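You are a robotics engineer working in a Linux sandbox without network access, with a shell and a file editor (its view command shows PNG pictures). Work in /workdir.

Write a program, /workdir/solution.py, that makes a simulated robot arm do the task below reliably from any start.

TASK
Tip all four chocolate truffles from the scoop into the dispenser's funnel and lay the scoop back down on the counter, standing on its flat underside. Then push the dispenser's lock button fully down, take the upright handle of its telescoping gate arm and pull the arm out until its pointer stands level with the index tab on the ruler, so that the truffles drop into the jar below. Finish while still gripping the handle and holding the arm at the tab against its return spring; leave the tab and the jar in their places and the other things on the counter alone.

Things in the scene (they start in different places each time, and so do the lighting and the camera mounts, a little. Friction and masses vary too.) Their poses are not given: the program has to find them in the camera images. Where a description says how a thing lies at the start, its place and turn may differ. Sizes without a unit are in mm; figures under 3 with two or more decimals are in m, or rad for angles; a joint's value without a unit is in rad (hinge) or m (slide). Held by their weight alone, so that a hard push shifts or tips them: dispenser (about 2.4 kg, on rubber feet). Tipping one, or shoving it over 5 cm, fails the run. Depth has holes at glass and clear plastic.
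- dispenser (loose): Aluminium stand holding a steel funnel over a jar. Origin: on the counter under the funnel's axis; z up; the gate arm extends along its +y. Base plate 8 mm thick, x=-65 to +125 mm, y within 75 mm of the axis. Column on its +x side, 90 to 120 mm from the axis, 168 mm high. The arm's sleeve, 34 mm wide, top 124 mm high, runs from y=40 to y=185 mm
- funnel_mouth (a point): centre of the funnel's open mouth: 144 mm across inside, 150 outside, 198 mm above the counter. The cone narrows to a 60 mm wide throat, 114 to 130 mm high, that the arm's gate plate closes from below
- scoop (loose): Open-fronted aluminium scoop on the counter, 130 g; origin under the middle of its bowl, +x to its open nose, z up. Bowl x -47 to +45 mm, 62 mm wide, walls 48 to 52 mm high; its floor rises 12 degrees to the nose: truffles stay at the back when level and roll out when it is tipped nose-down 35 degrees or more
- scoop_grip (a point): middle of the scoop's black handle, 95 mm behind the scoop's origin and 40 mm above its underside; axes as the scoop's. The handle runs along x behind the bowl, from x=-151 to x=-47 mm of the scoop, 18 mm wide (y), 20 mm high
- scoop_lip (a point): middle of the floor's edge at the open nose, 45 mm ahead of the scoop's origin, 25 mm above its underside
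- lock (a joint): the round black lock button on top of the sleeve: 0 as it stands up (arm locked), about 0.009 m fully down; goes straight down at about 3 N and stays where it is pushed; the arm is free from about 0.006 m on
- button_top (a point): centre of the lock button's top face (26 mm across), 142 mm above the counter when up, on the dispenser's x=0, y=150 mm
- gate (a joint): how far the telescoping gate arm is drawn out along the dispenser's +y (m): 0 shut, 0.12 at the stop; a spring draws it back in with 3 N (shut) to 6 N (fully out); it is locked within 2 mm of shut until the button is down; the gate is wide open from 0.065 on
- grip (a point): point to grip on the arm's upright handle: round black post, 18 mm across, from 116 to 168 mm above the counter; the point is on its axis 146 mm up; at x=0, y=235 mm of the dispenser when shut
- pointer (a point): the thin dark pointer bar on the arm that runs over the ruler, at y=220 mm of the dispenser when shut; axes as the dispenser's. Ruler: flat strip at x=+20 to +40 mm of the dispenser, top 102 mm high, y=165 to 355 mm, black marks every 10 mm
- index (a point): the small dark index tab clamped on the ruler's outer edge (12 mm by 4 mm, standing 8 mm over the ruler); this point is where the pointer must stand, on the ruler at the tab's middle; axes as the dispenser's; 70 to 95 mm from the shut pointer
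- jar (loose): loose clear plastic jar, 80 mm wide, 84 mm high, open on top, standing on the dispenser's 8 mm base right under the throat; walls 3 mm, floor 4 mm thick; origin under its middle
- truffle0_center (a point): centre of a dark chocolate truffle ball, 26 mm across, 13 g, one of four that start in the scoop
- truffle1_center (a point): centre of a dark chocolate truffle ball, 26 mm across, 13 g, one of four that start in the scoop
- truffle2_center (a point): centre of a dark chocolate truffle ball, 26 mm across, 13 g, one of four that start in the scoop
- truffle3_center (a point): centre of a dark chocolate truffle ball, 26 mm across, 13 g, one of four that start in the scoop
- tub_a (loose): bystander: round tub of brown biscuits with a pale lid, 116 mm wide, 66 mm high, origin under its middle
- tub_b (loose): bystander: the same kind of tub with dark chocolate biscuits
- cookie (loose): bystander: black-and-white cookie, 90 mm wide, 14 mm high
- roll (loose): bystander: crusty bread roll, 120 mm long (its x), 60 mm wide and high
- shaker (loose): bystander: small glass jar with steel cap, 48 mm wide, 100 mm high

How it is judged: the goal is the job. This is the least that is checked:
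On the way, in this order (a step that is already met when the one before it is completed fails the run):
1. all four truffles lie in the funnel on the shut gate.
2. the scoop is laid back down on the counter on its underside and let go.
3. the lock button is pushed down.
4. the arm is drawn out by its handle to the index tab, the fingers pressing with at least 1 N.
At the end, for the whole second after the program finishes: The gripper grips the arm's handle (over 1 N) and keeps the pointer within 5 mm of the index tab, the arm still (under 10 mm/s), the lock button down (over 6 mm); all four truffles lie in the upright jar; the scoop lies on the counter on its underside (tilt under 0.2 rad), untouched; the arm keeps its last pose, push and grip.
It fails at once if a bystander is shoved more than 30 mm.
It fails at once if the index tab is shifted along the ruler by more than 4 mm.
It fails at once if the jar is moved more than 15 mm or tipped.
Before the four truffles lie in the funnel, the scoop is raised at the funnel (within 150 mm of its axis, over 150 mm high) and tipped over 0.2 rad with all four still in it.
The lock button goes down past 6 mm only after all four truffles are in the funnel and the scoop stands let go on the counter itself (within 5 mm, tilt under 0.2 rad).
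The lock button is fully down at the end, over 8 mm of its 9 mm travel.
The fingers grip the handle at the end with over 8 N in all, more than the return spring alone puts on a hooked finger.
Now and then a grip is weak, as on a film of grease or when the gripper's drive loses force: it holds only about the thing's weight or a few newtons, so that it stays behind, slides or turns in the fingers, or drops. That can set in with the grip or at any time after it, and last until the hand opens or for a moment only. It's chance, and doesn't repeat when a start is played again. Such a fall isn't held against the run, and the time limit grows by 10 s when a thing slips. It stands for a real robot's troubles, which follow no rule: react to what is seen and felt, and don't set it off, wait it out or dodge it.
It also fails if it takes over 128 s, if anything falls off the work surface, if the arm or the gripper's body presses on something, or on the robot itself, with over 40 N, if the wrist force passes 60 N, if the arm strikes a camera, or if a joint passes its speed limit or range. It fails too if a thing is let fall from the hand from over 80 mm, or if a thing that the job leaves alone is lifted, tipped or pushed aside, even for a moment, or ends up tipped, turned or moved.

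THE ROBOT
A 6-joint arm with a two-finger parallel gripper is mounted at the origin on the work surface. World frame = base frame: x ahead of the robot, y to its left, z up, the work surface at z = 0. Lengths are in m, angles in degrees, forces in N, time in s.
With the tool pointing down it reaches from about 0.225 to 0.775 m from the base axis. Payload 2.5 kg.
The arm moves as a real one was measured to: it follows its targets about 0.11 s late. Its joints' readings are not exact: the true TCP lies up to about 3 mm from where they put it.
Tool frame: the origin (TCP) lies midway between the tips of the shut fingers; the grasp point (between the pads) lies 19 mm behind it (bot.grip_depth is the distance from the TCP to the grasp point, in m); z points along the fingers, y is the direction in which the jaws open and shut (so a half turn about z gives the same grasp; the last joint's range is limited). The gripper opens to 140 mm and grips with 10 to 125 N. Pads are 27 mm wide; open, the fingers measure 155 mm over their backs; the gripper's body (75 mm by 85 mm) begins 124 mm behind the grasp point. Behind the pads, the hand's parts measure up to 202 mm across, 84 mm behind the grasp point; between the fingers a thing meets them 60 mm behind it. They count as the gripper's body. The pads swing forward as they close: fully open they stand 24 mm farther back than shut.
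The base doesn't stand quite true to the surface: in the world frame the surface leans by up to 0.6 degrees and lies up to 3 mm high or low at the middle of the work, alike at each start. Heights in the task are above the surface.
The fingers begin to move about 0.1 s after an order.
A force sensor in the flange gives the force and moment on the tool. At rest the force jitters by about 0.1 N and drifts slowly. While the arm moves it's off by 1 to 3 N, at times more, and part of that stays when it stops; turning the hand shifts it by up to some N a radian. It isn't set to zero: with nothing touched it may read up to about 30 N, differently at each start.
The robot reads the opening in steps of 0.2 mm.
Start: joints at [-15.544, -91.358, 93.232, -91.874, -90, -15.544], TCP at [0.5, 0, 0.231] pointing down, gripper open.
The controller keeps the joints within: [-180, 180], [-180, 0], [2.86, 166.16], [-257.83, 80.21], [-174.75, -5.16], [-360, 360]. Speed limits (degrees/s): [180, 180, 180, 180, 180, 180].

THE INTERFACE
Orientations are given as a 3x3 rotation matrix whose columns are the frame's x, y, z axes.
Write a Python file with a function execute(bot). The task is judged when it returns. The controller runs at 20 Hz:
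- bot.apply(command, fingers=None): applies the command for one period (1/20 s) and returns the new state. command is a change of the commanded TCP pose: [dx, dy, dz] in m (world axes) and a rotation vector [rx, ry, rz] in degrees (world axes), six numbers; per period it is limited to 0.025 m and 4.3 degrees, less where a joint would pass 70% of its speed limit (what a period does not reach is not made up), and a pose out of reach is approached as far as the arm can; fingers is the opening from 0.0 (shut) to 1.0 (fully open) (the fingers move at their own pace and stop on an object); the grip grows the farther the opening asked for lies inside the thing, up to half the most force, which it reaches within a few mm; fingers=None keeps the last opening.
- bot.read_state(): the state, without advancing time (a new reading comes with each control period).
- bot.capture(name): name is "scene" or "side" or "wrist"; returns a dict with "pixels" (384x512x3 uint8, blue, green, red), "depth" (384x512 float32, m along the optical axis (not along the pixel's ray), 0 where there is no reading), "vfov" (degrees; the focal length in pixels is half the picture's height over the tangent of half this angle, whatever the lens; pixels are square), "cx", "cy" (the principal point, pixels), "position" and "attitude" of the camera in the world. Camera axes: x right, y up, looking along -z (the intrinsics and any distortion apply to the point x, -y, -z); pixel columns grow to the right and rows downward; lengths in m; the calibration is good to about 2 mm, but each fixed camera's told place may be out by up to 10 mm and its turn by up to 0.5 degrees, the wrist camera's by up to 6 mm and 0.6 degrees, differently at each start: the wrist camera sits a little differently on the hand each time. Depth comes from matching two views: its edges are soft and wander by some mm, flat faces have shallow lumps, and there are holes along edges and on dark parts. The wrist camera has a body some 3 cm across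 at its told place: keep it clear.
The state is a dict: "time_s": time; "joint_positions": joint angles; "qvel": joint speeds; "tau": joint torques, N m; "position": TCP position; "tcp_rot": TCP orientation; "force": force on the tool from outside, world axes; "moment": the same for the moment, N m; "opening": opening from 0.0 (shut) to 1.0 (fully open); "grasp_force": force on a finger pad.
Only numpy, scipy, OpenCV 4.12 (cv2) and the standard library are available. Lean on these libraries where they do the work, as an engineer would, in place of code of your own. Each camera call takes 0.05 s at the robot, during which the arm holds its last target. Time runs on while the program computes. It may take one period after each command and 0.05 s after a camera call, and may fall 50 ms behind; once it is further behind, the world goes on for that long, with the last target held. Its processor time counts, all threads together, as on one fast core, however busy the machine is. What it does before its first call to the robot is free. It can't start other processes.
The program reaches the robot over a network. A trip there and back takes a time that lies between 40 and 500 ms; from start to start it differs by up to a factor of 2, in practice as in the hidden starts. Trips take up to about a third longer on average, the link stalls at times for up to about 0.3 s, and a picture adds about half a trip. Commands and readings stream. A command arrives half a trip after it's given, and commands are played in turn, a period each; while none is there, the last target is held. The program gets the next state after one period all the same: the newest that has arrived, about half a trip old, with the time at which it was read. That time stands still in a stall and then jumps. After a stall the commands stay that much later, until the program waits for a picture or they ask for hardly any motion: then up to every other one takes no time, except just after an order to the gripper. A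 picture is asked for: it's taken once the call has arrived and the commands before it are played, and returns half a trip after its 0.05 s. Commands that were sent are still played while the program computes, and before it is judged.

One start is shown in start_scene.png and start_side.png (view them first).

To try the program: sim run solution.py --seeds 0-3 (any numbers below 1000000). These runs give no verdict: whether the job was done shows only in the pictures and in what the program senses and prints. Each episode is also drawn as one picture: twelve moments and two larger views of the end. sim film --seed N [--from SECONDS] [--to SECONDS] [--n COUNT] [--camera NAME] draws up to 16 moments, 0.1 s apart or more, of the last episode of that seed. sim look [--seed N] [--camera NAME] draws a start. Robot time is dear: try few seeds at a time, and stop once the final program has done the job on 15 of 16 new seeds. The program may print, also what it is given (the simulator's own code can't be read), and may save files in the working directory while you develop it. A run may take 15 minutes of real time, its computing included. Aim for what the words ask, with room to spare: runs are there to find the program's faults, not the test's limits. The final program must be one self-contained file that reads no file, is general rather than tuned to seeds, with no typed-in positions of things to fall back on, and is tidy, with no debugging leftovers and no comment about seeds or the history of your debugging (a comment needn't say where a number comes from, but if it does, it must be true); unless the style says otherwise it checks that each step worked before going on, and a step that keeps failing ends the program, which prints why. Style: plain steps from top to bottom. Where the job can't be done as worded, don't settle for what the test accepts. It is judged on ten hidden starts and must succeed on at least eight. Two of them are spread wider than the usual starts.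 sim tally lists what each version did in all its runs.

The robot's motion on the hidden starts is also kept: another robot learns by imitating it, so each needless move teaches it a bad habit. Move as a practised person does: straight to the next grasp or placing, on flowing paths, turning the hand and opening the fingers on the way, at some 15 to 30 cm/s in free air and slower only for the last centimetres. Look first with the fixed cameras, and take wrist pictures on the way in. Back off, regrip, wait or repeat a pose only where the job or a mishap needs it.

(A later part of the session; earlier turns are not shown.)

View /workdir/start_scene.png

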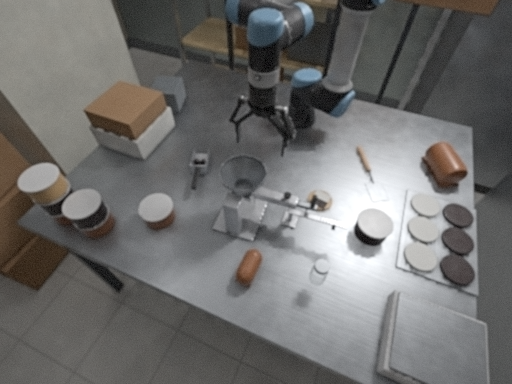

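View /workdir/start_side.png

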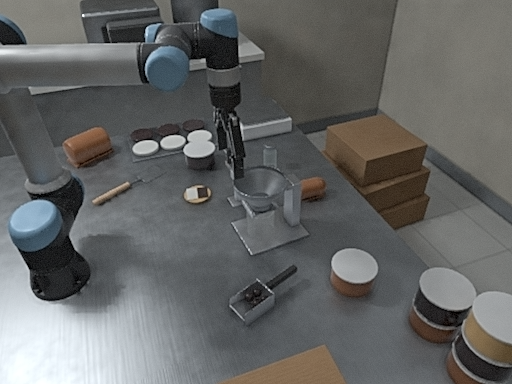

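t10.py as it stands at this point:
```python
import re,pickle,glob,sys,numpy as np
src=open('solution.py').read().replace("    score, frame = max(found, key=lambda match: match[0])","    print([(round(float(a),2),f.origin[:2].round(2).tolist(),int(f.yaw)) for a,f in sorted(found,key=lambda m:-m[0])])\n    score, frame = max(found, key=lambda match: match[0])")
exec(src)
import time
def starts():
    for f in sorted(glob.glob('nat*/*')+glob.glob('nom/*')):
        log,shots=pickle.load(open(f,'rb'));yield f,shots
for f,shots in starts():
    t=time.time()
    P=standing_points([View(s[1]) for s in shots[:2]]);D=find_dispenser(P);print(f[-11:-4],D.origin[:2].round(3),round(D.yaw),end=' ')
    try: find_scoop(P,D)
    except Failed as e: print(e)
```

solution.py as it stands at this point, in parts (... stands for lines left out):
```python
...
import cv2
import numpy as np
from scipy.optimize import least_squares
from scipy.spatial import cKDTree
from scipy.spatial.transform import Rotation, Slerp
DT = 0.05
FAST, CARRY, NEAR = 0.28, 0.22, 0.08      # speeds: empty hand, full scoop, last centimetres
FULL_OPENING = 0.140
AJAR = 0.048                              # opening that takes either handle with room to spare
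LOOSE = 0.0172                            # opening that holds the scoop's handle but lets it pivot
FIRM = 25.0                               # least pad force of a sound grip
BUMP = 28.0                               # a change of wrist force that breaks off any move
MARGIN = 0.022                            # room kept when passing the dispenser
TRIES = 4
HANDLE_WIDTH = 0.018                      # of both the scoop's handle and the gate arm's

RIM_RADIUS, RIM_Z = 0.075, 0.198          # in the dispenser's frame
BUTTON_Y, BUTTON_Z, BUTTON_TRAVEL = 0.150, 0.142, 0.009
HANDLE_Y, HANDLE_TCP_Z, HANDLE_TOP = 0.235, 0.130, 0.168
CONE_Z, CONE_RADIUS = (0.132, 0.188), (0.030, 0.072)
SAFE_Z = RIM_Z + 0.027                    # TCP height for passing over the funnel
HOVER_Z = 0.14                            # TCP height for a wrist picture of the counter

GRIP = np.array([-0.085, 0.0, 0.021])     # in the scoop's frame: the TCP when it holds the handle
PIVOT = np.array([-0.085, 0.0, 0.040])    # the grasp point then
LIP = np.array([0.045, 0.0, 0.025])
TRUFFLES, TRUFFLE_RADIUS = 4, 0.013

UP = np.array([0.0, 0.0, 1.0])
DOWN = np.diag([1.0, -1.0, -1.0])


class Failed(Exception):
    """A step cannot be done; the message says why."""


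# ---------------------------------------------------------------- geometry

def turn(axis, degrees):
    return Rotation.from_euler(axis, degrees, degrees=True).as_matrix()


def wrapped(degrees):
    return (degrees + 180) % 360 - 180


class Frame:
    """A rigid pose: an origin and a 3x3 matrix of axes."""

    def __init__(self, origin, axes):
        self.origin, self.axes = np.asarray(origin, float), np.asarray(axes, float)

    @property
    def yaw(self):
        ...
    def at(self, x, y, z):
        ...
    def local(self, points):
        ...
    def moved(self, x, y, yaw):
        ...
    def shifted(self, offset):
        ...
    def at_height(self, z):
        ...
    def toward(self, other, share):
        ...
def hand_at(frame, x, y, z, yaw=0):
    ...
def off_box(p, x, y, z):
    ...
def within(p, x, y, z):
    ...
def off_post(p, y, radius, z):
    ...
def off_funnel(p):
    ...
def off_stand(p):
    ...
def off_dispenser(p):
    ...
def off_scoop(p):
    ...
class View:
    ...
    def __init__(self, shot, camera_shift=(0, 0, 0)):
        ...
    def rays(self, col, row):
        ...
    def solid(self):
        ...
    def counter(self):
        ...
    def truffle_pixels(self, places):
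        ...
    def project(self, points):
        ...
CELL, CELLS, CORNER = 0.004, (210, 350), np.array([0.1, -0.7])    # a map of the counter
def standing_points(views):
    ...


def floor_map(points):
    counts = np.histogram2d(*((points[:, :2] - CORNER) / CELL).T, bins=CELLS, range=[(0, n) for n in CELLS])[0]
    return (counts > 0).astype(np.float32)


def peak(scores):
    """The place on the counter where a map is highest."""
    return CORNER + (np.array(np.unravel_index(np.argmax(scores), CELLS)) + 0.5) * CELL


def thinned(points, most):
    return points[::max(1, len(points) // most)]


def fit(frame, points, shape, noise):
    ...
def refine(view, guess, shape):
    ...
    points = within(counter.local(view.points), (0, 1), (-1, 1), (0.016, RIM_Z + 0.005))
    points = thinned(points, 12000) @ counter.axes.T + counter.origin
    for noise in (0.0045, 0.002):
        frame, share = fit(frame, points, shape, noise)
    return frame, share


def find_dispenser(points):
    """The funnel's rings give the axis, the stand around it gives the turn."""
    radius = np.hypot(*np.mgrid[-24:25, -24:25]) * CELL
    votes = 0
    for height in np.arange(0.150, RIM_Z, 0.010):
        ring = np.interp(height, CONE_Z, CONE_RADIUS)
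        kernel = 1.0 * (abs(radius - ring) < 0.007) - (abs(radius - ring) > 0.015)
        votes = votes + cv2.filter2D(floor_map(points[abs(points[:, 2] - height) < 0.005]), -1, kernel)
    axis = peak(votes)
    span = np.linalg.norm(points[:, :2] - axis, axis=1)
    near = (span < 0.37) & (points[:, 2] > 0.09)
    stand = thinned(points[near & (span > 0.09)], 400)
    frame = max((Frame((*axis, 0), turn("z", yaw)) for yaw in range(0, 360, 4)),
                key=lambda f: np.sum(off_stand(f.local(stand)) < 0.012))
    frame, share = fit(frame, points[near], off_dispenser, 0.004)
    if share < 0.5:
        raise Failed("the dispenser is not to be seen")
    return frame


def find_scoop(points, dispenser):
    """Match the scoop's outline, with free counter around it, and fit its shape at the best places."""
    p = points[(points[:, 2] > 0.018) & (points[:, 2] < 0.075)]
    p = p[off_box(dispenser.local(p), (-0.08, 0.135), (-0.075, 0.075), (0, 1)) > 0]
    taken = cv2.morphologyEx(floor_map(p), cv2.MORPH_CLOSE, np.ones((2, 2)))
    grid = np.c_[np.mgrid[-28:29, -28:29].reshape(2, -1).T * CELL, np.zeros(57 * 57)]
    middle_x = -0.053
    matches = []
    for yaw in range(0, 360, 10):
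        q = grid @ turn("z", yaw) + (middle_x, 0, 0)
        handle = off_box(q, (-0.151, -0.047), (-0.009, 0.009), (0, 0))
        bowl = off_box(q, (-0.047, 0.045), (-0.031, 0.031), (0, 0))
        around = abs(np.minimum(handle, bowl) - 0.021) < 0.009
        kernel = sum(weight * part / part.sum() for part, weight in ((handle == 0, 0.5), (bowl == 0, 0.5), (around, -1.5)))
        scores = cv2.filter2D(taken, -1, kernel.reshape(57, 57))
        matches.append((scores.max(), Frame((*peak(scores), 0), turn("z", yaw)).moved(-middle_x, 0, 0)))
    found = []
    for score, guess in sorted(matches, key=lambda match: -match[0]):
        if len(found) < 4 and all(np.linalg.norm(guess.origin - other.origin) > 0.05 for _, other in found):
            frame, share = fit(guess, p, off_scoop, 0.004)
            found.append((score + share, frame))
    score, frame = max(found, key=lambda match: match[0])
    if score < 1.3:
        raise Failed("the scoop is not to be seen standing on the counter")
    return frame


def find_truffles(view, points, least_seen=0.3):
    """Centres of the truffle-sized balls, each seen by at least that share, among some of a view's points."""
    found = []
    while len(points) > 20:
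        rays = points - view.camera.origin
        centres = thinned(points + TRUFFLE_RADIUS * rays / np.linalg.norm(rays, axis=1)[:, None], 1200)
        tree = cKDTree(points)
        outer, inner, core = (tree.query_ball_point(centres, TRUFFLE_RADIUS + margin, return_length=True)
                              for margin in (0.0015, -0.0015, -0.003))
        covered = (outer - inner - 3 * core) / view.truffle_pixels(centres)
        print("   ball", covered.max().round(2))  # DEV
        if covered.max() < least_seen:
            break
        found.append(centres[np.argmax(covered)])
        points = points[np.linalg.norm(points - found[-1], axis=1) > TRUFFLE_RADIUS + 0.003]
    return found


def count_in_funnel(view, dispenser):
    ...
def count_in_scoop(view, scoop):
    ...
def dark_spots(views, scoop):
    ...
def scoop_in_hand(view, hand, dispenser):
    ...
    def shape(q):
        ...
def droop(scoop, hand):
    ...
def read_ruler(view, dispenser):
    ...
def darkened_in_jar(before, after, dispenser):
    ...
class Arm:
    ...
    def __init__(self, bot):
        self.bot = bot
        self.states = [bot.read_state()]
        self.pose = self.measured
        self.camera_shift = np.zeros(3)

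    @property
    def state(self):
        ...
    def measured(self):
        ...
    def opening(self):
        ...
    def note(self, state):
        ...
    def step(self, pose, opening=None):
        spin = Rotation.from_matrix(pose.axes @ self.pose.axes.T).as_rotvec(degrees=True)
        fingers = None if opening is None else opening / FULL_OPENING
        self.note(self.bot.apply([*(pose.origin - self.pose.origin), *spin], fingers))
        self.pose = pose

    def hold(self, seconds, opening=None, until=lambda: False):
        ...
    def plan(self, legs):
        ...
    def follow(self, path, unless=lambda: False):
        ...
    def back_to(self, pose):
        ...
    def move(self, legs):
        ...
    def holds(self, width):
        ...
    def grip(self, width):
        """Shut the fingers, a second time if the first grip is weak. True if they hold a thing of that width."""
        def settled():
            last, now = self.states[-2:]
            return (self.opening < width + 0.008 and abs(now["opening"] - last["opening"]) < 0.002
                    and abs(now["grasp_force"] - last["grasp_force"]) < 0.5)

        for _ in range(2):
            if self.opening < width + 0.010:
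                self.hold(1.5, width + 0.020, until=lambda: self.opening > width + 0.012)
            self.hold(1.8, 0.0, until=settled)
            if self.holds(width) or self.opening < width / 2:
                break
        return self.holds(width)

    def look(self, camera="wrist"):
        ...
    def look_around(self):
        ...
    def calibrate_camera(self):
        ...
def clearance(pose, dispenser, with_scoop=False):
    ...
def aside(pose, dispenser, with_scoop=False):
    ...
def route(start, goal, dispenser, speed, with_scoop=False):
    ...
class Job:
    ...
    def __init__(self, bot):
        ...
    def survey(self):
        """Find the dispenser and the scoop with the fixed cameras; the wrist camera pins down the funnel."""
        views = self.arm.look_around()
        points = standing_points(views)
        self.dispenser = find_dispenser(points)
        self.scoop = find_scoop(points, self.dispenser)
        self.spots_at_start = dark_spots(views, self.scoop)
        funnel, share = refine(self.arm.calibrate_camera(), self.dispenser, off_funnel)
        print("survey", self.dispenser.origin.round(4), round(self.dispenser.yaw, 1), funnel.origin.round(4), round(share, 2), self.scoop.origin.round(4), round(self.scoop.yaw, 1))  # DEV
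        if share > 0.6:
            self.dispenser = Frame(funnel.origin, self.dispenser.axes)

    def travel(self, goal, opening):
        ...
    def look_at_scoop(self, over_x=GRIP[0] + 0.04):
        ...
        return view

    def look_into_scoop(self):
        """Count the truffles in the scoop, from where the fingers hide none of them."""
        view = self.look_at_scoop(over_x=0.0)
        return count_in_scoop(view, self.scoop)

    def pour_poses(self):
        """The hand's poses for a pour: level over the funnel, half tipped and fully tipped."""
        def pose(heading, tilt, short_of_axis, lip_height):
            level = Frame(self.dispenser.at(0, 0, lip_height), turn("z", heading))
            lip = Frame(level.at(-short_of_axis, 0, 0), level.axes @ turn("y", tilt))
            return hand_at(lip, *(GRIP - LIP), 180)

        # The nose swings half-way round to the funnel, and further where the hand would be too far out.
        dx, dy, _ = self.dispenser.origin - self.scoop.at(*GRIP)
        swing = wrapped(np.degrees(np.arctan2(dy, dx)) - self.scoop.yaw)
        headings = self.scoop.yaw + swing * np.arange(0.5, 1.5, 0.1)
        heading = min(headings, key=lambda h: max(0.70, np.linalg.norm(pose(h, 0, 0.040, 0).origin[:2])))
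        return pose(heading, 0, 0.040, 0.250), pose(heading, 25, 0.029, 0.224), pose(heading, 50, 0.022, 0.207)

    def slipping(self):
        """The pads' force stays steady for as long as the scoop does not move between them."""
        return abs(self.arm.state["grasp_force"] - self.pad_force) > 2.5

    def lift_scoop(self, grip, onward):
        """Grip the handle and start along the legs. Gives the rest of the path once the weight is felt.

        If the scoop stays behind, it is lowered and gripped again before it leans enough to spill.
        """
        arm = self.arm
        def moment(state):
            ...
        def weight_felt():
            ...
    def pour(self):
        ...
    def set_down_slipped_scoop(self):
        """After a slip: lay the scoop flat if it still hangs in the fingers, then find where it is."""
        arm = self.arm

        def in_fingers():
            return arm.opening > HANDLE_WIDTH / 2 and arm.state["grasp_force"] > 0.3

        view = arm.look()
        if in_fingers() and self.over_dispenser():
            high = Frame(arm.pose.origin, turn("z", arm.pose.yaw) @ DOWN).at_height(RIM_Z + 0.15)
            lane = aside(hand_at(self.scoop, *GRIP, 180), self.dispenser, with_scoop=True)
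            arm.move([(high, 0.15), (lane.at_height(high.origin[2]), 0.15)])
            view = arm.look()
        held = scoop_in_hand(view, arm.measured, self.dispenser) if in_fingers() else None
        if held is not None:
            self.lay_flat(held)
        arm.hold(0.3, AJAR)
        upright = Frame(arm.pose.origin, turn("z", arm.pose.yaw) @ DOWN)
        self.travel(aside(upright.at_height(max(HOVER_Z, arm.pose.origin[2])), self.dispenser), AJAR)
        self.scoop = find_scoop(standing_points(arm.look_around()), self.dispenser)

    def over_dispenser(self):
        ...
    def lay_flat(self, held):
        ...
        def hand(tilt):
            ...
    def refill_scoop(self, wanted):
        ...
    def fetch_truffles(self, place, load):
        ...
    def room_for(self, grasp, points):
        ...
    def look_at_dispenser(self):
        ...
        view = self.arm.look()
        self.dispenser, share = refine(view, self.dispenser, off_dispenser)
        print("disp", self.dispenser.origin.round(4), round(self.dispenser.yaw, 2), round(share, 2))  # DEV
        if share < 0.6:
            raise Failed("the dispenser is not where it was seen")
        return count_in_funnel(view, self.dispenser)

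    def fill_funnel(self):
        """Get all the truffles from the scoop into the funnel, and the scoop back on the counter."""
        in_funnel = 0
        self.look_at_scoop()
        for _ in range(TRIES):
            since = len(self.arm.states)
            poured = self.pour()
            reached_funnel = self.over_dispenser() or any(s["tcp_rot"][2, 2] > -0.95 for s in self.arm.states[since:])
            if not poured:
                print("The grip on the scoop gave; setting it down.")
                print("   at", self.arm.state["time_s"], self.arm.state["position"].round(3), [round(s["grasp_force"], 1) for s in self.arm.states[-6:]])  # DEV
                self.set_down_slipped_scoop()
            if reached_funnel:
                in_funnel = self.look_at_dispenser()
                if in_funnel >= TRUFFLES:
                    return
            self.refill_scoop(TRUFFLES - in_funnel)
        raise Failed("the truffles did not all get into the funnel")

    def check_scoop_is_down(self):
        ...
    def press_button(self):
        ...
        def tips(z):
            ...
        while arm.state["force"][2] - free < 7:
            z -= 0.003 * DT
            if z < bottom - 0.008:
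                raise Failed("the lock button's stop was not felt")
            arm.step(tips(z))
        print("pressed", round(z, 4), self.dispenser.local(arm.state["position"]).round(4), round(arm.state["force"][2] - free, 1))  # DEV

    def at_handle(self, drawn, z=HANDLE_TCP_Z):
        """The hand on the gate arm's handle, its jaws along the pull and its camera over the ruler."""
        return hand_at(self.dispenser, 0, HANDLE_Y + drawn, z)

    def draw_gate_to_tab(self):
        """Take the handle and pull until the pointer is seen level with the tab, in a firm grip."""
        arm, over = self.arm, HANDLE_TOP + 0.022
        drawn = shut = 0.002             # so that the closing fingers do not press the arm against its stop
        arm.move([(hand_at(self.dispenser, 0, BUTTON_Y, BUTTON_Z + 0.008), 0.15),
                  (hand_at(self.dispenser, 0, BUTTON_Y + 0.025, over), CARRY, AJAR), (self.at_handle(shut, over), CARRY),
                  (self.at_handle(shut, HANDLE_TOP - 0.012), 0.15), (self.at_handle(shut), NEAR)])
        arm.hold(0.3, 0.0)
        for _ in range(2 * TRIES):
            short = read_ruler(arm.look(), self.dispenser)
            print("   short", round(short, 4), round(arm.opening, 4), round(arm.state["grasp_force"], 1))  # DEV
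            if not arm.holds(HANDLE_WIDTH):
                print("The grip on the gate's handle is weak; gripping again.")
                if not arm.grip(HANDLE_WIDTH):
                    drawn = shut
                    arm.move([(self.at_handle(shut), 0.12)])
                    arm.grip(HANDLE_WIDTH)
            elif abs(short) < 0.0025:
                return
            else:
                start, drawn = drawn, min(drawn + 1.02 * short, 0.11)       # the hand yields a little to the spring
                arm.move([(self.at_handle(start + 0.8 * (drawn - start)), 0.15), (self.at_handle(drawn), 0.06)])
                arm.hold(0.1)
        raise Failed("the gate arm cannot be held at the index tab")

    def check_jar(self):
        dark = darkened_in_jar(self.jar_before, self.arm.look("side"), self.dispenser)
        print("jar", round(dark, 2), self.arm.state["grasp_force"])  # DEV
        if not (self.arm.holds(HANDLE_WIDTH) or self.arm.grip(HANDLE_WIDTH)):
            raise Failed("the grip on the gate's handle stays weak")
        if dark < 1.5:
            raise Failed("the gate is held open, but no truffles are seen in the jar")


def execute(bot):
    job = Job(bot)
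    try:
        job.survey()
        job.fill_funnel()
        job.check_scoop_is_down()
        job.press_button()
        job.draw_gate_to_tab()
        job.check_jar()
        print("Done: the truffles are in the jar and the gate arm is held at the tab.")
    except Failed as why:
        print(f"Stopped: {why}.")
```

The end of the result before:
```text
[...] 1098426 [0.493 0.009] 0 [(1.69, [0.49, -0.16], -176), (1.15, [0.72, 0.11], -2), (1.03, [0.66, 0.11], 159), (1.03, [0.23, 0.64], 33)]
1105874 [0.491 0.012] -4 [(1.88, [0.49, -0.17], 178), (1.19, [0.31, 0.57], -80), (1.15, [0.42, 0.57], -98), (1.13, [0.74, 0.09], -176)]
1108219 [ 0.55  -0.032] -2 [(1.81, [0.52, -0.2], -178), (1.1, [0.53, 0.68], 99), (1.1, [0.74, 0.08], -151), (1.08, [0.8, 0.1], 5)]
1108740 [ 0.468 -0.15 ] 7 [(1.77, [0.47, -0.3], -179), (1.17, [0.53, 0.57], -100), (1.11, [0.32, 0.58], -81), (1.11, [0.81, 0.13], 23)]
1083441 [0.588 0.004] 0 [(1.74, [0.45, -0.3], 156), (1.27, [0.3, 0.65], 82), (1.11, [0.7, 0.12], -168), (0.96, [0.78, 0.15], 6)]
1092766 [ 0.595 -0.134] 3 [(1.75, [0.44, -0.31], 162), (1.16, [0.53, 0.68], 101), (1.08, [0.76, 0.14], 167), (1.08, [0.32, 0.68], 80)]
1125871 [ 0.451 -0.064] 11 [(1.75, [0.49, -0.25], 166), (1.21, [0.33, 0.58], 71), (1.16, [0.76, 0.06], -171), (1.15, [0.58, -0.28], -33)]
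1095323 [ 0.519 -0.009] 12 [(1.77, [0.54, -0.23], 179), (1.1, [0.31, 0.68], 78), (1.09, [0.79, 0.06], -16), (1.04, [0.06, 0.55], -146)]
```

```bash
cd /workdir; python3 - <<'E'
s=open('solution.py').read()
def rep(a,b,n=1):
    global s
    assert s.count(a)>=1,a
    s=s.replace(a,b)
a=s.index('def find_scoop');b=s.index('def find_truffles')
s=s[:a]+'''def scoop_outline(yaw):
    """A kernel, centred on the scoop's middle, that asks for its outline with free counter around it."""
    q = np.c_[np.mgrid[-28:29, -28:29].reshape(2, -1).T * CELL, np.zeros(57 * 57)] @ turn("z", yaw) + SCOOP_MIDDLE
    handle = off_box(q, (-0.151, -0.047), (-0.009, 0.009), (0, 0))
    bowl = off_box(q, (-0.047, 0.045), (-0.031, 0.031), (0, 0))
    around = abs(np.minimum(handle, bowl) - 0.022) < 0.009
    parts = (handle == 0, 0.5), (bowl == 0, 0.5), (around, -1.5)
    return sum(weight * part / part.sum() for part, weight in parts).reshape(57, 57)


OUTLINES = {yaw: scoop_outline(yaw) for yaw in range(0, 360, 10)}


def find_scoop(views, dispenser):
    """Match the scoop's outline in each view, fit its shape at the best few places and take the best."""
    found = []
    for view in views:
        p = standing_points([view])
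        p = p[(p[:, 2] > 0.018) & (p[:, 2] < 0.075)]
        p = p[off_box(dispenser.local(p), (-0.08, 0.135), (-0.075, 0.075), (0, 1)) > 0]
        taken = cv2.morphologyEx(floor_map(p), cv2.MORPH_CLOSE, np.ones((2, 2)))
        scores = np.array([cv2.filter2D(taken, -1, outline) for outline in OUTLINES.values()])
        for _ in range(3):
            which, row, col = np.unravel_index(np.argmax(scores), scores.shape)
            middle = Frame((*place_of(row, col), 0), turn("z", list(OUTLINES)[which]))
            frame, share = fit(middle.moved(-SCOOP_MIDDLE[0], 0, 0), p, off_scoop, 0.003)
            found.append((scores[which, row, col] + share, frame))
            scores[:, max(row - 15, 0):row + 15, max(col - 15, 0):col + 15] = 0
    score, frame = max(found, key=lambda match: match[0])
    if score < 1.3:
        raise Failed("the scoop is not to be seen standing on the counter")
    return frame


'''+s[b:]
rep('''def peak(scores):
    """The place on the counter where a map is highest."""
    return CORNER + (np.array(np.unravel_index(np.argmax(scores), CELLS)) + 0.5) * CELL
''','''def place_of(row, col):
    return CORNER + np.array([row + 0.5, col + 0.5]) * CELL
''')
rep("axis = peak(votes)","axis = place_of(*np.unravel_index(np.argmax(votes), CELLS))")
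rep("LIP = np.array([0.045, 0.0, 0.025])\n","LIP = np.array([0.045, 0.0, 0.025])\nSCOOP_MIDDLE = np.array([-0.053, 0.0, 0.0])\n")
rep('''def find_dispenser(points):
    """The funnel's rings give the axis, the stand around it gives the turn."""
''','''def find_dispenser(views):
    """The funnel's rings give the axis, the stand around it gives the turn."""
    points = standing_points(views)
''')
rep('''        points = standing_points(views)
        self.dispenser = find_dispenser(points)
        self.scoop = find_scoop(points, self.dispenser)''','''        self.dispenser = find_dispenser(views)
        self.scoop = find_scoop(views, self.dispenser)''')
rep("find_scoop(standing_points(arm.look_around()),","find_scoop(arm.look_around(),")
open('solution.py','w').write(s)
t=open('t10.py').read()
t=t.replace("P=standing_points([View(s[1]) for s in shots[:2]])","P=[View(s[1]) for s in shots[:2]]").replace("key=lambda m:-m[0])]","key=lambda m:-m[0])[:4]]").replace("    if share < 0.5:","    print(round(share,2),end=' ')\n    if share < 0.5:")
t=t.replace("exec(src)","exec(src.replace('    if share < 0.5:','    print(round(share,2),end=\" \")\\n    if share < 0.5:'))")
t+='''
for f,shots in starts():
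    sd=[View(s[1]) for s in shots if s[0]=='side']
    if len(sd)<3: continue
    D=find_dispenser([View(s[1]) for s in shots[:2]]);r=[]
    for th in (0.8,0.85,0.9):
        exec(src[src.index('def darkened_in_jar'):src.index('# ---------------------------------------------------------------- moving')].replace('0.7 * was',f'{th} * was'))
        r+=[darkened_in_jar(sd[-2],sd[-1],D),darkened_in_jar(sd[0],sd[-2],D)]
    print(np.round(r,1))
'''
open('t10.py','w').write(t)
E
python3 t10.py
```

```text
0.69 1087880 [ 0.462 -0.012] 12 [(1.76, [0.4, -0.27], 174), (1.61, [0.41, -0.28], 173), (1.19, [0.52, 0.59], -99), (1.1, [0.74, 0.02], -165)]
0.79 1118898 [0.522 0.019] 2 [(1.88, [0.48, -0.21], -141), (1.8, [0.47, -0.2], -141), (1.31, [0.31, 0.56], -80), (1.1, [0.73, 0.04], -166)]
0.86 1123881 [ 0.515 -0.028] 7 [(1.86, [0.52, -0.37], 178), (1.73, [0.53, -0.36], 177), (1.27, [0.53, -0.37], -1), (1.12, [0.84, 0.52], 9)]
0.89 1117959 [ 0.527 -0.065] -4 [(1.83, [0.45, -0.25], -154), (1.69, [0.46, -0.26], -155), (1.2, [0.41, 0.58], -100), (1.1, [0.81, 0.1], 175)]
0.84 1123162 [ 0.511 -0.001] -6 [(1.88, [0.46, -0.24], -170), (1.75, [0.47, -0.23], -171), (1.25, [0.3, 0.56], -101), (1.12, [0.72, 0.09], 173)]
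0.85 1083725 [ 0.532 -0.022] 4 [(1.89, [0.47, -0.29], -159), (1.81, [0.46, -0.3], -159), (1.22, [0.31, 0.58], -80), (1.08, [0.76, 0.53], 168)]
0.86 1092711 [ 0.627 -0.085] 6 [(1.76, [0.56, -0.28], 170), (1.69, [0.55, -0.27], 169), (1.17, [0.43, 0.56], -99), (1.16, [0.59, -0.27], 14)]
0.82 1113907 [ 0.666 -0.061] 11 [(1.84, [0.44, -0.18], 160), (1.61, [0.45, -0.19], 158), (1.17, [0.47, -0.18], 3), (1.1, [0.3, 0.68], 82)]
0.77 1102487 [ 0.493 -0.079] 3 [(1.79, [0.57, -0.23], 176), (1.76, [0.56, -0.23], 174), (1.18, [0.6, -0.22], 20), (1.17, [0.32, 0.57], -79)]
0.84 1107540 [0.453 0.039] 1 [(1.87, [0.44, -0.2], -154), (1.76, [0.44, -0.2], -156), (1.24, [0.31, 0.58], -91), (1.24, [0.42, 0.58], -104)]
0.8 1085264 [ 0.566 -0.007] 4 [(1.85, [0.58, -0.25], -172), (1.83, [0.59, -0.26], -171), (1.23, [0.53, 0.57], 7), (1.19, [0.62, -0.25], 31)]
0.78 1099125 [ 0.484 -0.039] 10 [(1.87, [0.54, -0.29], 152), (1.65, [0.53, -0.28], 151), (1.25, [0.31, 0.56], -82), (1.17, [0.77, 0.51], 171)]
0.87 1098426 [0.493 0.009] 0 [(1.83, [0.49, -0.16], -175), (1.7, [0.49, -0.16], -176), (1.06, [0.31, 0.68], 80), (1.06, [0.71, 0.09], -12)]
0.86 1105874 [0.491 0.012] -4 [(1.8, [0.49, -0.17], 177), (1.76, [0.49, -0.17], 178), (1.2, [0.52, -0.17], 23), (1.14, [0.74, 0.09], -177)]
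0.81 1108219 [ 0.55  -0.032] -2 [(1.8, [0.52, -0.2], -178), (1.75, [0.51, -0.2], 179), (1.11, [0.31, 0.69], 101), (1.07, [0.43, 0.67], 80)]
0.86 1108740 [ 0.468 -0.15 ] 7 [(1.86, [0.47, -0.3], 179), (1.72, [0.47, -0.3], -178), (1.26, [0.47, -0.3], 0), (1.05, [0.77, 0.52], 167)]
0.86 1083441 [0.588 0.004] 0 [(1.83, [0.45, -0.3], 155), (1.71, [0.44, -0.31], 154), (1.22, [0.3, 0.68], 79), (1.19, [0.48, -0.31], -1)]
0.87 1092766 [ 0.595 -0.134] 3 [(1.83, [0.44, -0.31], 162), (1.57, [0.44, -0.32], 166), (1.3, [0.32, 0.57], -77), (1.06, [0.82, 0.15], 5)]
0.81 1125871 [ 0.451 -0.064] 11 [(1.77, [0.49, -0.25], 165), (1.74, [0.5, -0.24], 164), (1.26, [0.31, 0.55], -101), (1.06, [0.42, 0.55], -178)]
0.86 1095323 [ 0.519 -0.009] 12 [(1.81, [0.54, -0.24], 178), (1.81, [0.53, -0.23], 179), (1.2, [0.57, -0.22], 22), (1.15, [0.78, 0.04], -24)]
0.79 [4.  0.3 5.5 0.6 7.3 0.7]
0.86 [4.6 0.2 6.  0.3 7.5 0.5]
0.89 [3.4 0.1 4.  0.3 5.3 0.5]
0.84 [ 8.6  0.3 11.3  0.3 13.5  0.5]
0.85 [7.2 0.3 7.9 0.5 8.7 0.8]
0.86 [7.2 0.6 8.  0.6 8.9 0.8]
0.82 [3.8 0.1 4.4 0.1 5.3 0.1]
0.77 [6.4 0.3 7.2 0.5 8.3 0.6]
0.84 [4.1 0.2 5.5 0.3 7.5 0.4]
0.8 [4.7 0.1 5.6 0.3 7.  0.4]
0.78 [3.8 0.  5.8 0.  8.3 0.2]
0.87 [ 8.5  0.3  9.9  0.4 11.7  0.9]
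0.86 [4.7 0.1 5.5 0.2 7.1 0.2]
0.81 [5.5 1.  7.1 1.1 9.1 1.3]
0.86 [7.  1.1 7.7 1.2 8.3 1.5]
0.86 [6.8 0.3 7.9 0.5 8.9 0.6]
0.87 [4.8 0.  5.4 0.1 6.1 0.2]
0.81 [4.7 0.  5.1 0.  5.8 0.1]
0.86 [ 8.3  0.2  9.7  0.3 11.1  0.8]
```

```bash
cd /workdir; python3 - <<'E'
s=open('solution.py').read()
def rep(a,b,n=1):
    global s
    assert s.count(a)>=1,a
    s=s.replace(a,b)
rep("score < 1.3:","score < 1.45:")
rep("    if share < 0.5:","    if share < 0.35:")
rep("0.7 * was","0.85 * was")
rep("dark < 1.5","dark < 2.5")
rep('''        self.camera_shift = np.zeros(3)

    @property
    def state''','''        self.asked_opening = FULL_OPENING
        self.camera_shift = np.zeros(3)

    @property
    def state''')
rep('''        fingers = None if opening is None else opening / FULL_OPENING
''','''        fingers = None
        if opening is not None and opening != self.asked_opening:
            self.asked_opening, fingers = opening, opening / FULL_OPENING
''')
rep('''            if self.opening < width + 0.010:
                self.hold(1.5, width + 0.020, until=lambda: self.opening > width + 0.012)
''','''            if self.asked_opening < width:
                self.hold(0.2, AJAR)
                self.hold(1.5, until=lambda: self.opening > AJAR - 0.005)
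''')
rep('''    def fill_funnel(self):''','''    def look_into_funnel(self):
        """Count the truffles from straight above the funnel, where none can hide behind another."""
        self.travel(hand_at(self.dispenser, -0.06, 0, SAFE_Z), None)
        return count_in_funnel(self.arm.look(), self.dispenser)

    def fill_funnel(self):''')
rep('''                in_funnel = self.look_at_dispenser()
                if in_funnel >= TRUFFLES:
                    return
''','''                if self.look_at_dispenser() >= TRUFFLES:
                    return
                in_funnel = self.look_into_funnel()
                if in_funnel >= TRUFFLES:
                    self.look_at_dispenser()
                    return
''')
a=s.index('    def at_handle');b=s.index('def execute')
s=s[:a]+'''    def at_handle(self, drawn, z=HANDLE_TCP_Z):
        """The hand on the gate arm's handle, its jaws along the pull and its camera over the ruler."""
        return hand_at(self.dispenser, 0, HANDLE_Y + drawn, z)

    def take_gate_handle(self):
        over = HANDLE_TOP + 0.022
        self.arm.move([(hand_at(self.dispenser, 0, BUTTON_Y, BUTTON_Z + 0.008), 0.15),
                       (hand_at(self.dispenser, 0, BUTTON_Y + 0.025, over), CARRY, AJAR),
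                       (self.at_handle(SHUT, over), CARRY), (self.at_handle(SHUT, HANDLE_TOP - 0.012), 0.15),
                       (self.at_handle(SHUT), NEAR)])
        self.arm.hold(0.3, 0.0)

    def draw_gate_to_tab(self):
        """Pull until the pointer is seen level with the tab, with the handle in a firm grip."""
        arm = self.arm
        for _ in range(2 * TRIES):
            short = read_ruler(arm.look(), self.dispenser)
            drawn = self.dispenser.local(arm.pose.origin)[1] - HANDLE_Y
            print("   short", round(short, 4), round(arm.opening, 4), round(arm.state["grasp_force"], 1))  # DEV
            if not arm.holds(HANDLE_WIDTH):
                print("The grip on the gate's handle is weak; gripping it again.")
                if not arm.grip(HANDLE_WIDTH):
                    arm.move([(self.at_handle(SHUT), 0.12)])
                    arm.grip(HANDLE_WIDTH)
            elif abs(short) < 0.0025:
                return
            else:
                pull = min(1.02 * short, 0.11 - drawn)       # the hand yields a little to the spring
                arm.move([(self.at_handle(drawn + 0.8 * pull), 0.15), (self.at_handle(drawn + pull), 0.06)])
                arm.hold(0.1)
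        raise Failed("the gate arm cannot be held at the index tab")

    def check_jar(self):
        """See that the truffles have dropped, and that the grip has lasted meanwhile."""
        dark = darkened_in_jar(self.jar_before, self.arm.look("side"), self.dispenser)
        print("jar", round(dark, 2), self.arm.state["grasp_force"])  # DEV
        if not self.arm.holds(HANDLE_WIDTH):
            self.draw_gate_to_tab()
        if dark < 2.5:
            raise Failed("the gate is held open, but the truffles are not seen in the jar")


'''+s[b:]
rep("        job.draw_gate_to_tab()\n","        job.take_gate_handle()\n        job.draw_gate_to_tab()\n")
rep("CONE_Z, CONE_RADIUS","SHUT = 0.002                              # grip offset, so that closing does not press the gate on its stop\nCONE_Z, CONE_RADIUS") if False else None
s=s.replace("CONE_Z, CONE_RADIUS = ","SHUT = 0.002                              # gripped this far out, the shut gate is not pressed on its stop\nCONE_Z, CONE_RADIUS = ")
open('solution.py','w').write(s)
E
cat > sweep.py <<'E'
import solution as S, numpy as np
from solution import *
A=[0,-0.425,-0.3922,0,0,0];Dd=[0.1625,0,0,0.1333,0.0997,0.0996+0.2437];AL=np.radians([90,0,0,90,-90,0])
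def fk(q):
    T=np.diag([-1.,-1,1,1]);Z=[];O=[]
    for a,d,al,t in zip(A,Dd,AL,q):
        Z.append(T[:3,2]);O.append(T[:3,3]);c,s,ca,sa=np.cos(t),np.sin(t),np.cos(al),np.sin(al)
        T=T@np.array([[c,-s*ca,s*sa,a*c],[s,c*ca,-c*sa,a*s],[0,sa,ca,d],[0,0,0,1]])
    Z=np.array(Z);return T,np.vstack([np.cross(Z,T[:3,3]-np.array(O)).T,Z.T])
q0=np.radians([-15.544,-91.358,93.232,-91.874,-90,-15.544]);T0,_=fk(q0);OFF=T0[:3,:3].T@DOWN
class Bot:
    def __init__(s): s.p=T0[:3,3].copy();s.R=DOWN.copy();s.q=q0.copy();s.t=0;s.Q=[];s.err=0;s.P=[]
    def read_state(s): return dict(time_s=s.t,position=s.p.copy(),tcp_rot=s.R.copy(),force=np.zeros(3),opening=.3,grasp_force=0)
    def apply(s,c,f=None):
        assert np.linalg.norm(c[:3])<.025 and np.linalg.norm(c[3:])<4.3
        s.p=s.p+c[:3];s.R=Rotation.from_rotvec(c[3:],degrees=True).as_matrix()@s.R;s.t+=.05
        for _ in range(3):
            T,J=fk(s.q);e=np.r_[s.p-T[:3,3],Rotation.from_matrix(s.R@(T[:3,:3]@OFF).T).as_rotvec()]
            s.q=s.q+J.T@np.linalg.solve(J@J.T+1e-5*np.eye(6),e)
        s.err=max(s.err,np.linalg.norm(e[:3]));s.Q.append(np.degrees(s.q));s.P.append(Frame(s.p,s.R));return s.read_state()
g=lambda *r:np.array(np.meshgrid(*[np.linspace(a,b,n) for a,b,n in r])).reshape(3,-1).T
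HAND=np.vstack([g((-.0135,.0135,2),(-.032,.032,5),(-.07,0,4)),g((-.02,.02,2),(-.075,.075,7),(-.125,-.09,2)),g((-.038,.038,3),(-.043,.043,3),(-.24,-.14,4))])
SC=np.vstack([g((-.047,.045,6),(-.031,.031,3),(0,.05,2)),g((-.151,-.047,5),(-.009,.009,2),(.03,.05,2))])
SC=(SC-GRIP)@turn('z',180)@DOWN
rng=np.random.default_rng(0);n=0
while n<150:
    D=Frame((rng.uniform(.39,.71),rng.uniform(-.2,.08),0),turn('z',rng.uniform(-28,28)))
    Sc=Frame((rng.uniform(.35,.66),rng.uniform(-.42,-.1),0),turn('z',180+rng.uniform(-60,60)))
    pts=D.local(g((-.151,.045,8),(-.031,.031,2),(0,0,1))@Sc.axes.T+Sc.origin)
    if off_box(pts,(-.075,.125),(-.075,.36),(0,0)).min()<.035 or np.linalg.norm(Sc.at(*GRIP)[:2])>.76: continue
    n+=1;b=Bot();j=Job(b);j.dispenser,j.scoop=D,Sc;arm=j.arm
    j.travel(aside(hand_at(Sc,GRIP[0]+.04,0,HOVER_Z,180),D),AJAR)
    grip=hand_at(Sc,*GRIP,180);lane=aside(grip.shifted(.07*UP),D,True);level,half,tipped=j.pour_poses()
    arm.move([(lane,FAST),(grip.shifted(.03*UP),CARRY),(grip,NEAR)]);i0=len(b.P)
    arm.move([(grip.shifted(.016*UP),.03),(lane,.18),*route(lane,level,D,CARRY,True),(half,.14),(tipped,.12)])
    arm.move([(half.shifted(.006*UP),CARRY),(level,CARRY),*route(level,lane,D,FAST,True),(grip.shifted(.02*UP),CARRY),(grip,.06)]);i1=len(b.P)
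    j.travel(hand_at(D,-.01,BUTTON_Y-.015,SAFE_Z),0.);i2=len(b.P)
    arm.move([(hand_at(D,0,.15,.133),.2),(j.at_handle(0,.19),.2),(j.at_handle(0),.1),(j.at_handle(.095),.15)])
    Q=np.array(b.Q);v=np.abs(np.diff(Q,axis=0)).max()/.05
    ch=min(off_dispenser(D.local(HAND@p.axes.T+p.origin)).min() for p in b.P[:i2]);cs=min(off_dispenser(D.local(SC@p.axes.T+p.origin)).min() for p in b.P[i0:i1])
    lo=np.array([-180,-180,2.86,-257.83,-174.75,-360]);hi=np.array([180,0,166.16,80.21,-5.16,360]);lim=min((Q-lo).min(),(hi-Q).min())
    bad=b.err>.001 or v>120 or lim<5 or ch<.012 or cs<.008
    if bad or n<4: print('BAD' if bad else 'ok',D.origin[:2].round(2),round(D.yaw),Sc.origin[:2].round(2),round(Sc.yaw),'err',round(b.err,4),'v',round(v),'lim',round(lim),'hand',round(ch,3),'scoop',round(cs,3),'head',round(level.yaw+180))
E
python3 sweep.py
python3 - <<'E'
import pickle,numpy as np,cv2
log,shots=pickle.load(open('/workdir/nat1/215556_1083725.pkl','rb'))
v=np.array([np.linalg.norm(c[:3])/.05 for c,f,s in log]);t=np.array([s['time_s'] for c,f,s in log])
im=np.full((330,1500,3),255,np.uint8);cv2.polylines(im,[np.c_[np.arange(len(v))*1500/len(v),310-v*1000].astype(np.int32)],False,(0,0,0))
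for s in shots: cv2.line(im,(int(s[3]*1500/len(v)),0),(int(s[3]*1500/len(v)),330),(0,0,255))
cv2.imwrite('/workdir/p.png',im);print(len(v)*.05)
E
```

View /workdir/p.png

```text
ok [ 0.59 -0.12] -26 [ 0.36 -0.16] -130 err 0.0 v 98 lim 38 hand 0.027 scoop 0.013 head 290
ok [0.58 0.  ] 2 [ 0.64 -0.16] 120 err 0.0 v 62 lim 41 hand 0.027 scoop 0.013 head 116
ok [ 0.61 -0.09] -20 [ 0.57 -0.25] 157 err 0.0 v 71 lim 39 hand 0.027 scoop 0.013 head 102
BAD [ 0.66 -0.08] 27 [ 0.65 -0.26] -150 err 0.0 v 67 lim 32 hand 0.007 scoop 0.013 head 87
BAD [ 0.69 -0.14] 1 [ 0.36 -0.37] -134 err 1.122 v 5210 lim -211 hand 0.027 scoop 0.013 head 308
BAD [0.66 0.05] -24 [ 0.35 -0.33] 168 err 0.0079 v 344 lim -10 hand 0.027 scoop 0.013 head 92
BAD [ 0.69 -0.05] 24 [ 0.45 -0.18] -148 err 0.0808 v 642 lim -112 hand 0.027 scoop 0.013 head 299
BAD [ 0.68 -0.2 ] 6 [ 0.38 -0.14] -125 err 0.1385 v 1906 lim -37 hand 0.039 scoop 0.013 head 284
BAD [0.7  0.07] -28 [ 0.37 -0.2 ] 146 err 1.4514 v 3473 lim -86 hand 0.027 scoop 0.013 head 79
BAD [ 0.7  -0.19] 19 [ 0.4  -0.25] -125 err 0.9957 v 3392 lim -153 hand 0.037 scoop 0.013 head 297
BAD [ 0.68 -0.2 ] 27 [ 0.4  -0.35] -152 err 0.7208 v 1987 lim -62 hand 0.029 scoop 0.013 head 298
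18.05
```

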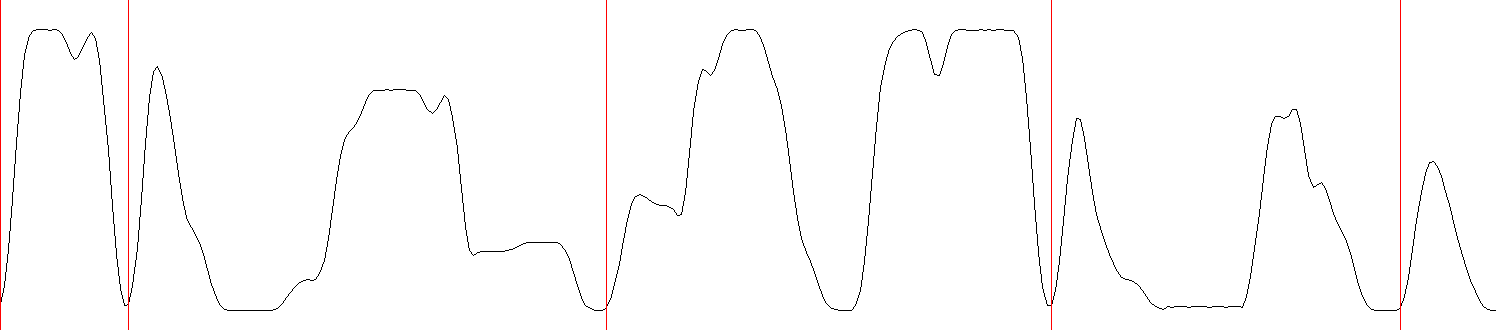

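```bash
cd /workdir; python3 - <<'E'
s=open('solution.py').read()
a=s.index('    def pour_poses');b=s.index('    def slipping')
s=s[:a]+'''    def pour_poses(self):
        """The hand level over the funnel, half tipped and fully tipped, for the quickest heading within reach."""
        def pose(swing, tilt, short_of_axis, lip_height):
            level = Frame(self.dispenser.at(0, 0, lip_height), turn("z", self.scoop.yaw + swing))
            lip = Frame(level.at(-short_of_axis, 0, 0), level.axes @ turn("y", tilt))
            return hand_at(lip, *(GRIP - LIP), 180)

        def poses(swing):
            return pose(swing, 0, 0.040, 0.250), pose(swing, 25, 0.029, 0.224), pose(swing, 50, 0.022, 0.207)

        def cost(swing):
            hands = poses(swing)
            stretch = max(np.linalg.norm(hand.at(0, 0, -WRIST_TO_TCP) - SHOULDER) for hand in hands)
            way = np.linalg.norm((hands[0].origin - self.scoop.at(*GRIP))[:2])
            return max(stretch, WRIST_REACH), np.hypot(way / CARRY, swing / 70)

        return poses(min(range(-140, 141, 10), key=cost))

'''+s[b:]
s=s.replace('''UP = np.array([0.0, 0.0, 1.0])''','''SHOULDER = np.array([0.0, 0.0, 0.1625])   # the arm, as far as its reach goes
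WRIST_TO_TCP, WRIST_REACH = 0.343, 0.82

UP = np.array([0.0, 0.0, 1.0])''')
a=s.index('def wrapped');b=s.index('class Frame')
s=s[:a]+s[b:]
open('solution.py','w').write(s)
E
sed -i 's/while n<150/while n<300/;s/or n<4/or n<8/' sweep.py; python3 sweep.py
```

```text
ok [ 0.59 -0.12] -26 [ 0.36 -0.16] -130 err 0.0 v 98 lim 38 hand 0.027 scoop 0.013 head 280
ok [0.58 0.  ] 2 [ 0.64 -0.16] 120 err 0.0 v 66 lim 43 hand 0.027 scoop 0.013 head 120
ok [ 0.61 -0.09] -20 [ 0.57 -0.25] 157 err 0.0 v 70 lim 37 hand 0.027 scoop 0.013 head 97
ok [0.55 0.05] 24 [ 0.46 -0.24] 159 err 0.0 v 78 lim 40 hand 0.027 scoop 0.013 head 119
ok [0.42 0.03] 16 [ 0.42 -0.14] 127 err 0.0 v 69 lim 39 hand 0.027 scoop 0.013 head 117
ok [0.45 0.06] -8 [ 0.38 -0.22] -129 err 0.0 v 103 lim 38 hand 0.027 scoop 0.013 head 171
ok [0.53 0.07] 0 [ 0.48 -0.22] -121 err 0.0 v 99 lim 47 hand 0.027 scoop 0.013 head 169
BAD [ 0.66 -0.08] 27 [ 0.65 -0.26] -150 err 0.0 v 62 lim 32 hand 0.007 scoop 0.013 head 260
BAD [0.66 0.05] -24 [ 0.35 -0.33] 168 err 0.0079 v 344 lim -10 hand 0.027 scoop 0.013 head 98
BAD [0.7  0.07] -28 [ 0.37 -0.2 ] 146 err 1.1917 v 30287 lim -1346 hand 0.027 scoop 0.013 head 86
BAD [ 0.71 -0.05] -22 [ 0.61 -0.28] -164 err 0.0161 v 473 lim -19 hand 0.027 scoop 0.013 head 276
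BAD [0.7  0.05] -26 [ 0.49 -0.36] 156 err 0.9037 v 4155 lim -149 hand 0.027 scoop 0.013 head 86
BAD [0.71 0.05] -19 [ 0.47 -0.29] 127 err 0.159 v 2508 lim -89 hand 0.027 scoop 0.013 head 87
```

```bash
cd /workdir; mkinj(){ cat solution.py rec.txt inj.txt | sed "s/__CASES__/$1/" > dev.py; }
mkinj "{1108219:('grip',0,999,18.1,1),1108740:('gate',0.1,999,18.6,0),1105874:('up',0.06,999,18.0,0),1098426:('up',0.1,8,18.0,0)}"
sim run dev.py --seeds 2-5 | grep -v "ball\|ruler";  sim run dev.py --seeds 103 | grep -v "ball\|ruler"
```

```text
seed 2: ran (27.04 s, 0.67 s of it while the program computed)
  peaks (forces smoothed over 0.04 s; joint_speed as a share of its limit): {'wrist_N': 11.04, 'joint_speed': 0.51}
  printed:
    survey [ 0.5495 -0.0322  0.    ] -1.8 [ 0.5463 -0.042   0.0022] 0.98 [ 0.5237 -0.1983  0.    ] -178.4
    CASE ('grip', 0, 999, 18.1, 1)
    scoop [ 5.154e-01 -2.065e-01  5.000e-04] -179.4 0.98 3
    INJECT 4.7417
    The scoop did not come along with the hand; gripping it again.
       in hand 601 627 (np.float64(2.3), array([-0.0845, -0.    ,  0.0364]))
    disp [ 0.5464 -0.042   0.0027] -3.33 0.94
    scoop again 0.8907563025210085
    pressed 0.1307 [0.0002 0.1502 0.1322] 7.4
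       short 0.0769 0.0153 60.8
       short -0.0002 0.0153 61.6
    jar 6.99 61.6473997129485
    Done: the truffles are in the jar and the gate arm is held at the tab.
    REC rec/216031_1108219.pkl
seed 3: ran (26.27 s, 0.71 s of it while the program computed)
  peaks (forces smoothed over 0.04 s; joint_speed as a share of its limit): {'wrist_N': 13.32, 'joint_speed': 0.5}
  printed:
    survey [ 0.4683 -0.1502  0.    ] 7.4 [ 4.646e-01 -1.502e-01  2.000e-04] 0.94 [ 0.4682 -0.3029  0.    ] 180.0
    CASE ('gate', 0.1, 999, 18.6, 0)
    scoop [ 4.641e-01 -3.032e-01 -3.000e-04] -179.5 0.97 2
       in hand 582 609 (np.float64(2.1), array([-0.084 ,  0.    ,  0.0378]))
    disp [ 4.638e-01 -1.500e-01  2.000e-04] 8.17 0.94
    scoop again 0.9163179916317992
    pressed 0.1307 [0.0002 0.15   0.1322] 7.6
       short 0.0869 0.0153 60.8
    INJECT 21.8
       short 0.0002 0.0186 2.9
    The grip on the gate's handle is weak; gripping it again.
       short -0.0004 0.0153 60.8
    jar 7.34 60.83069392712787
    Done: the truffles are in the jar and the gate arm is held at the tab.
    REC rec/216029_1108740.pkl
seed 4: ran (31.19 s, 1.19 s of it while the program computed)
  peaks (forces smoothed over 0.04 s; joint_speed as a share of its limit): {'wrist_N': 11.98, 'joint_speed': 0.49}
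  printed:
    survey [0.4912 0.0119 0.    ] -4.1 [0.4946 0.0147 0.002 ] 0.98 [ 0.4891 -0.17    0.    ] 177.8
    CASE ('up', 0.06, 999, 18.0, 0)
    scoop [ 4.924e-01 -1.703e-01  4.000e-04] 177.9 0.98 4
    INJECT 6.2833
    The grip on the scoop gave; setting it down.
       at 6.6833 [ 0.577 -0.173  0.063] [63.0, 63.0, 63.0, 63.0, 63.0, 11.9]
    scoop [ 5.106e-01 -1.688e-01  3.000e-04] 178.2 0.99 4
       in hand 621 655 (np.float64(2.7), array([-0.0837, -0.    ,  0.0363]))
    disp [0.4965 0.0151 0.002 ] -3.16 0.92
    scoop again 0.9032882011605415
    pressed 0.1306 [0.0002 0.1502 0.1322] 7.0
       short 0.0897 0.0153 60.8
       short 0.0006 0.0153 61.1
    jar 5.29 61.10381468664855
    Done: the truffles are in the jar and the gate arm is held at the tab.
    REC rec/216038_1105874.pkl
seed 5: ran (29.96 s, 1.16 s of it while the program computed)
  peaks (forces smoothed over 0.04 s; joint_speed as a share of its limit): {'wrist_N': 11.15, 'joint_speed': 0.51}
  printed:
    survey [0.4929 0.0086 0.    ] 0.4 [0.4927 0.0118 0.0014] 0.98 [ 0.4944 -0.1629  0.    ] -176.0
    CASE ('up', 0.1, 8, 18.0, 0)
    scoop [ 4.889e-01 -1.585e-01  2.000e-04] -176.9 0.98 4
    INJECT 6.0833
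    The grip on the scoop gave; setting it down.
       at 6.4333 [ 0.574 -0.154  0.102] [63.0, 63.0, 63.0, 63.0, 63.0, 6.2]
    scoop [ 5.182e-01 -1.506e-01  3.000e-04] -169.8 0.98 4
       in hand 573 602 (np.float64(3.2), array([-0.0844,  0.    ,  0.035 ]))
    disp [0.4932 0.012  0.0019] 0.98 0.91
    scoop again 0.9157472417251755
    pressed 0.1313 [0.0002 0.1502 0.1327] 7.1
       short 0.0705 0.0153 60.8
       short -0.001 0.0153 61.2
    jar 10.25 61.20521219449188
    Done: the truffles are in the jar and the gate arm is held at the tab.
    REC rec/216036_1098426.pkl
seed 2 drawn, picture: /workdir/pics/film_50_2.png
seed 3 drawn, picture: /workdir/pics/film_50_3.png
seed 4 drawn, picture: /workdir/pics/film_50_4.png
seed 5 drawn, picture: /workdir/pics/film_50_5.png
4 run
seed 103: ran (26.3 s, 0.7 s of it while the program computed)
  peaks (forces smoothed over 0.04 s; joint_speed as a share of its limit): {'wrist_N': 15.02, 'joint_speed': 0.45}
  printed:
    survey [ 0.4623 -0.0116  0.    ] 12.4 [ 0.471  -0.0217  0.0026] 0.97 [ 0.4005 -0.2664  0.    ] 174.5
    CASE None
    scoop [ 4.100e-01 -2.782e-01  2.000e-04] 174.5 0.97 4
       in hand 612 646 (np.float64(2.1), array([-0.0845, -0.    ,  0.0383]))
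    disp [ 0.4714 -0.0213  0.003 ] 14.15 0.92
    scoop again 0.909972299168975
    pressed 0.1295 [0.0002 0.1501 0.1314] 7.8
       short 0.0856 0.0153 60.8
       short 0.0008 0.0153 61.3
    jar 7.21 61.282973373890854
    Done: the truffles are in the jar and the gate arm is held at the tab.
    REC rec/216092_1087880.pkl
seed 103 drawn, picture: /workdir/pics/film_51_103.png
1 run
```

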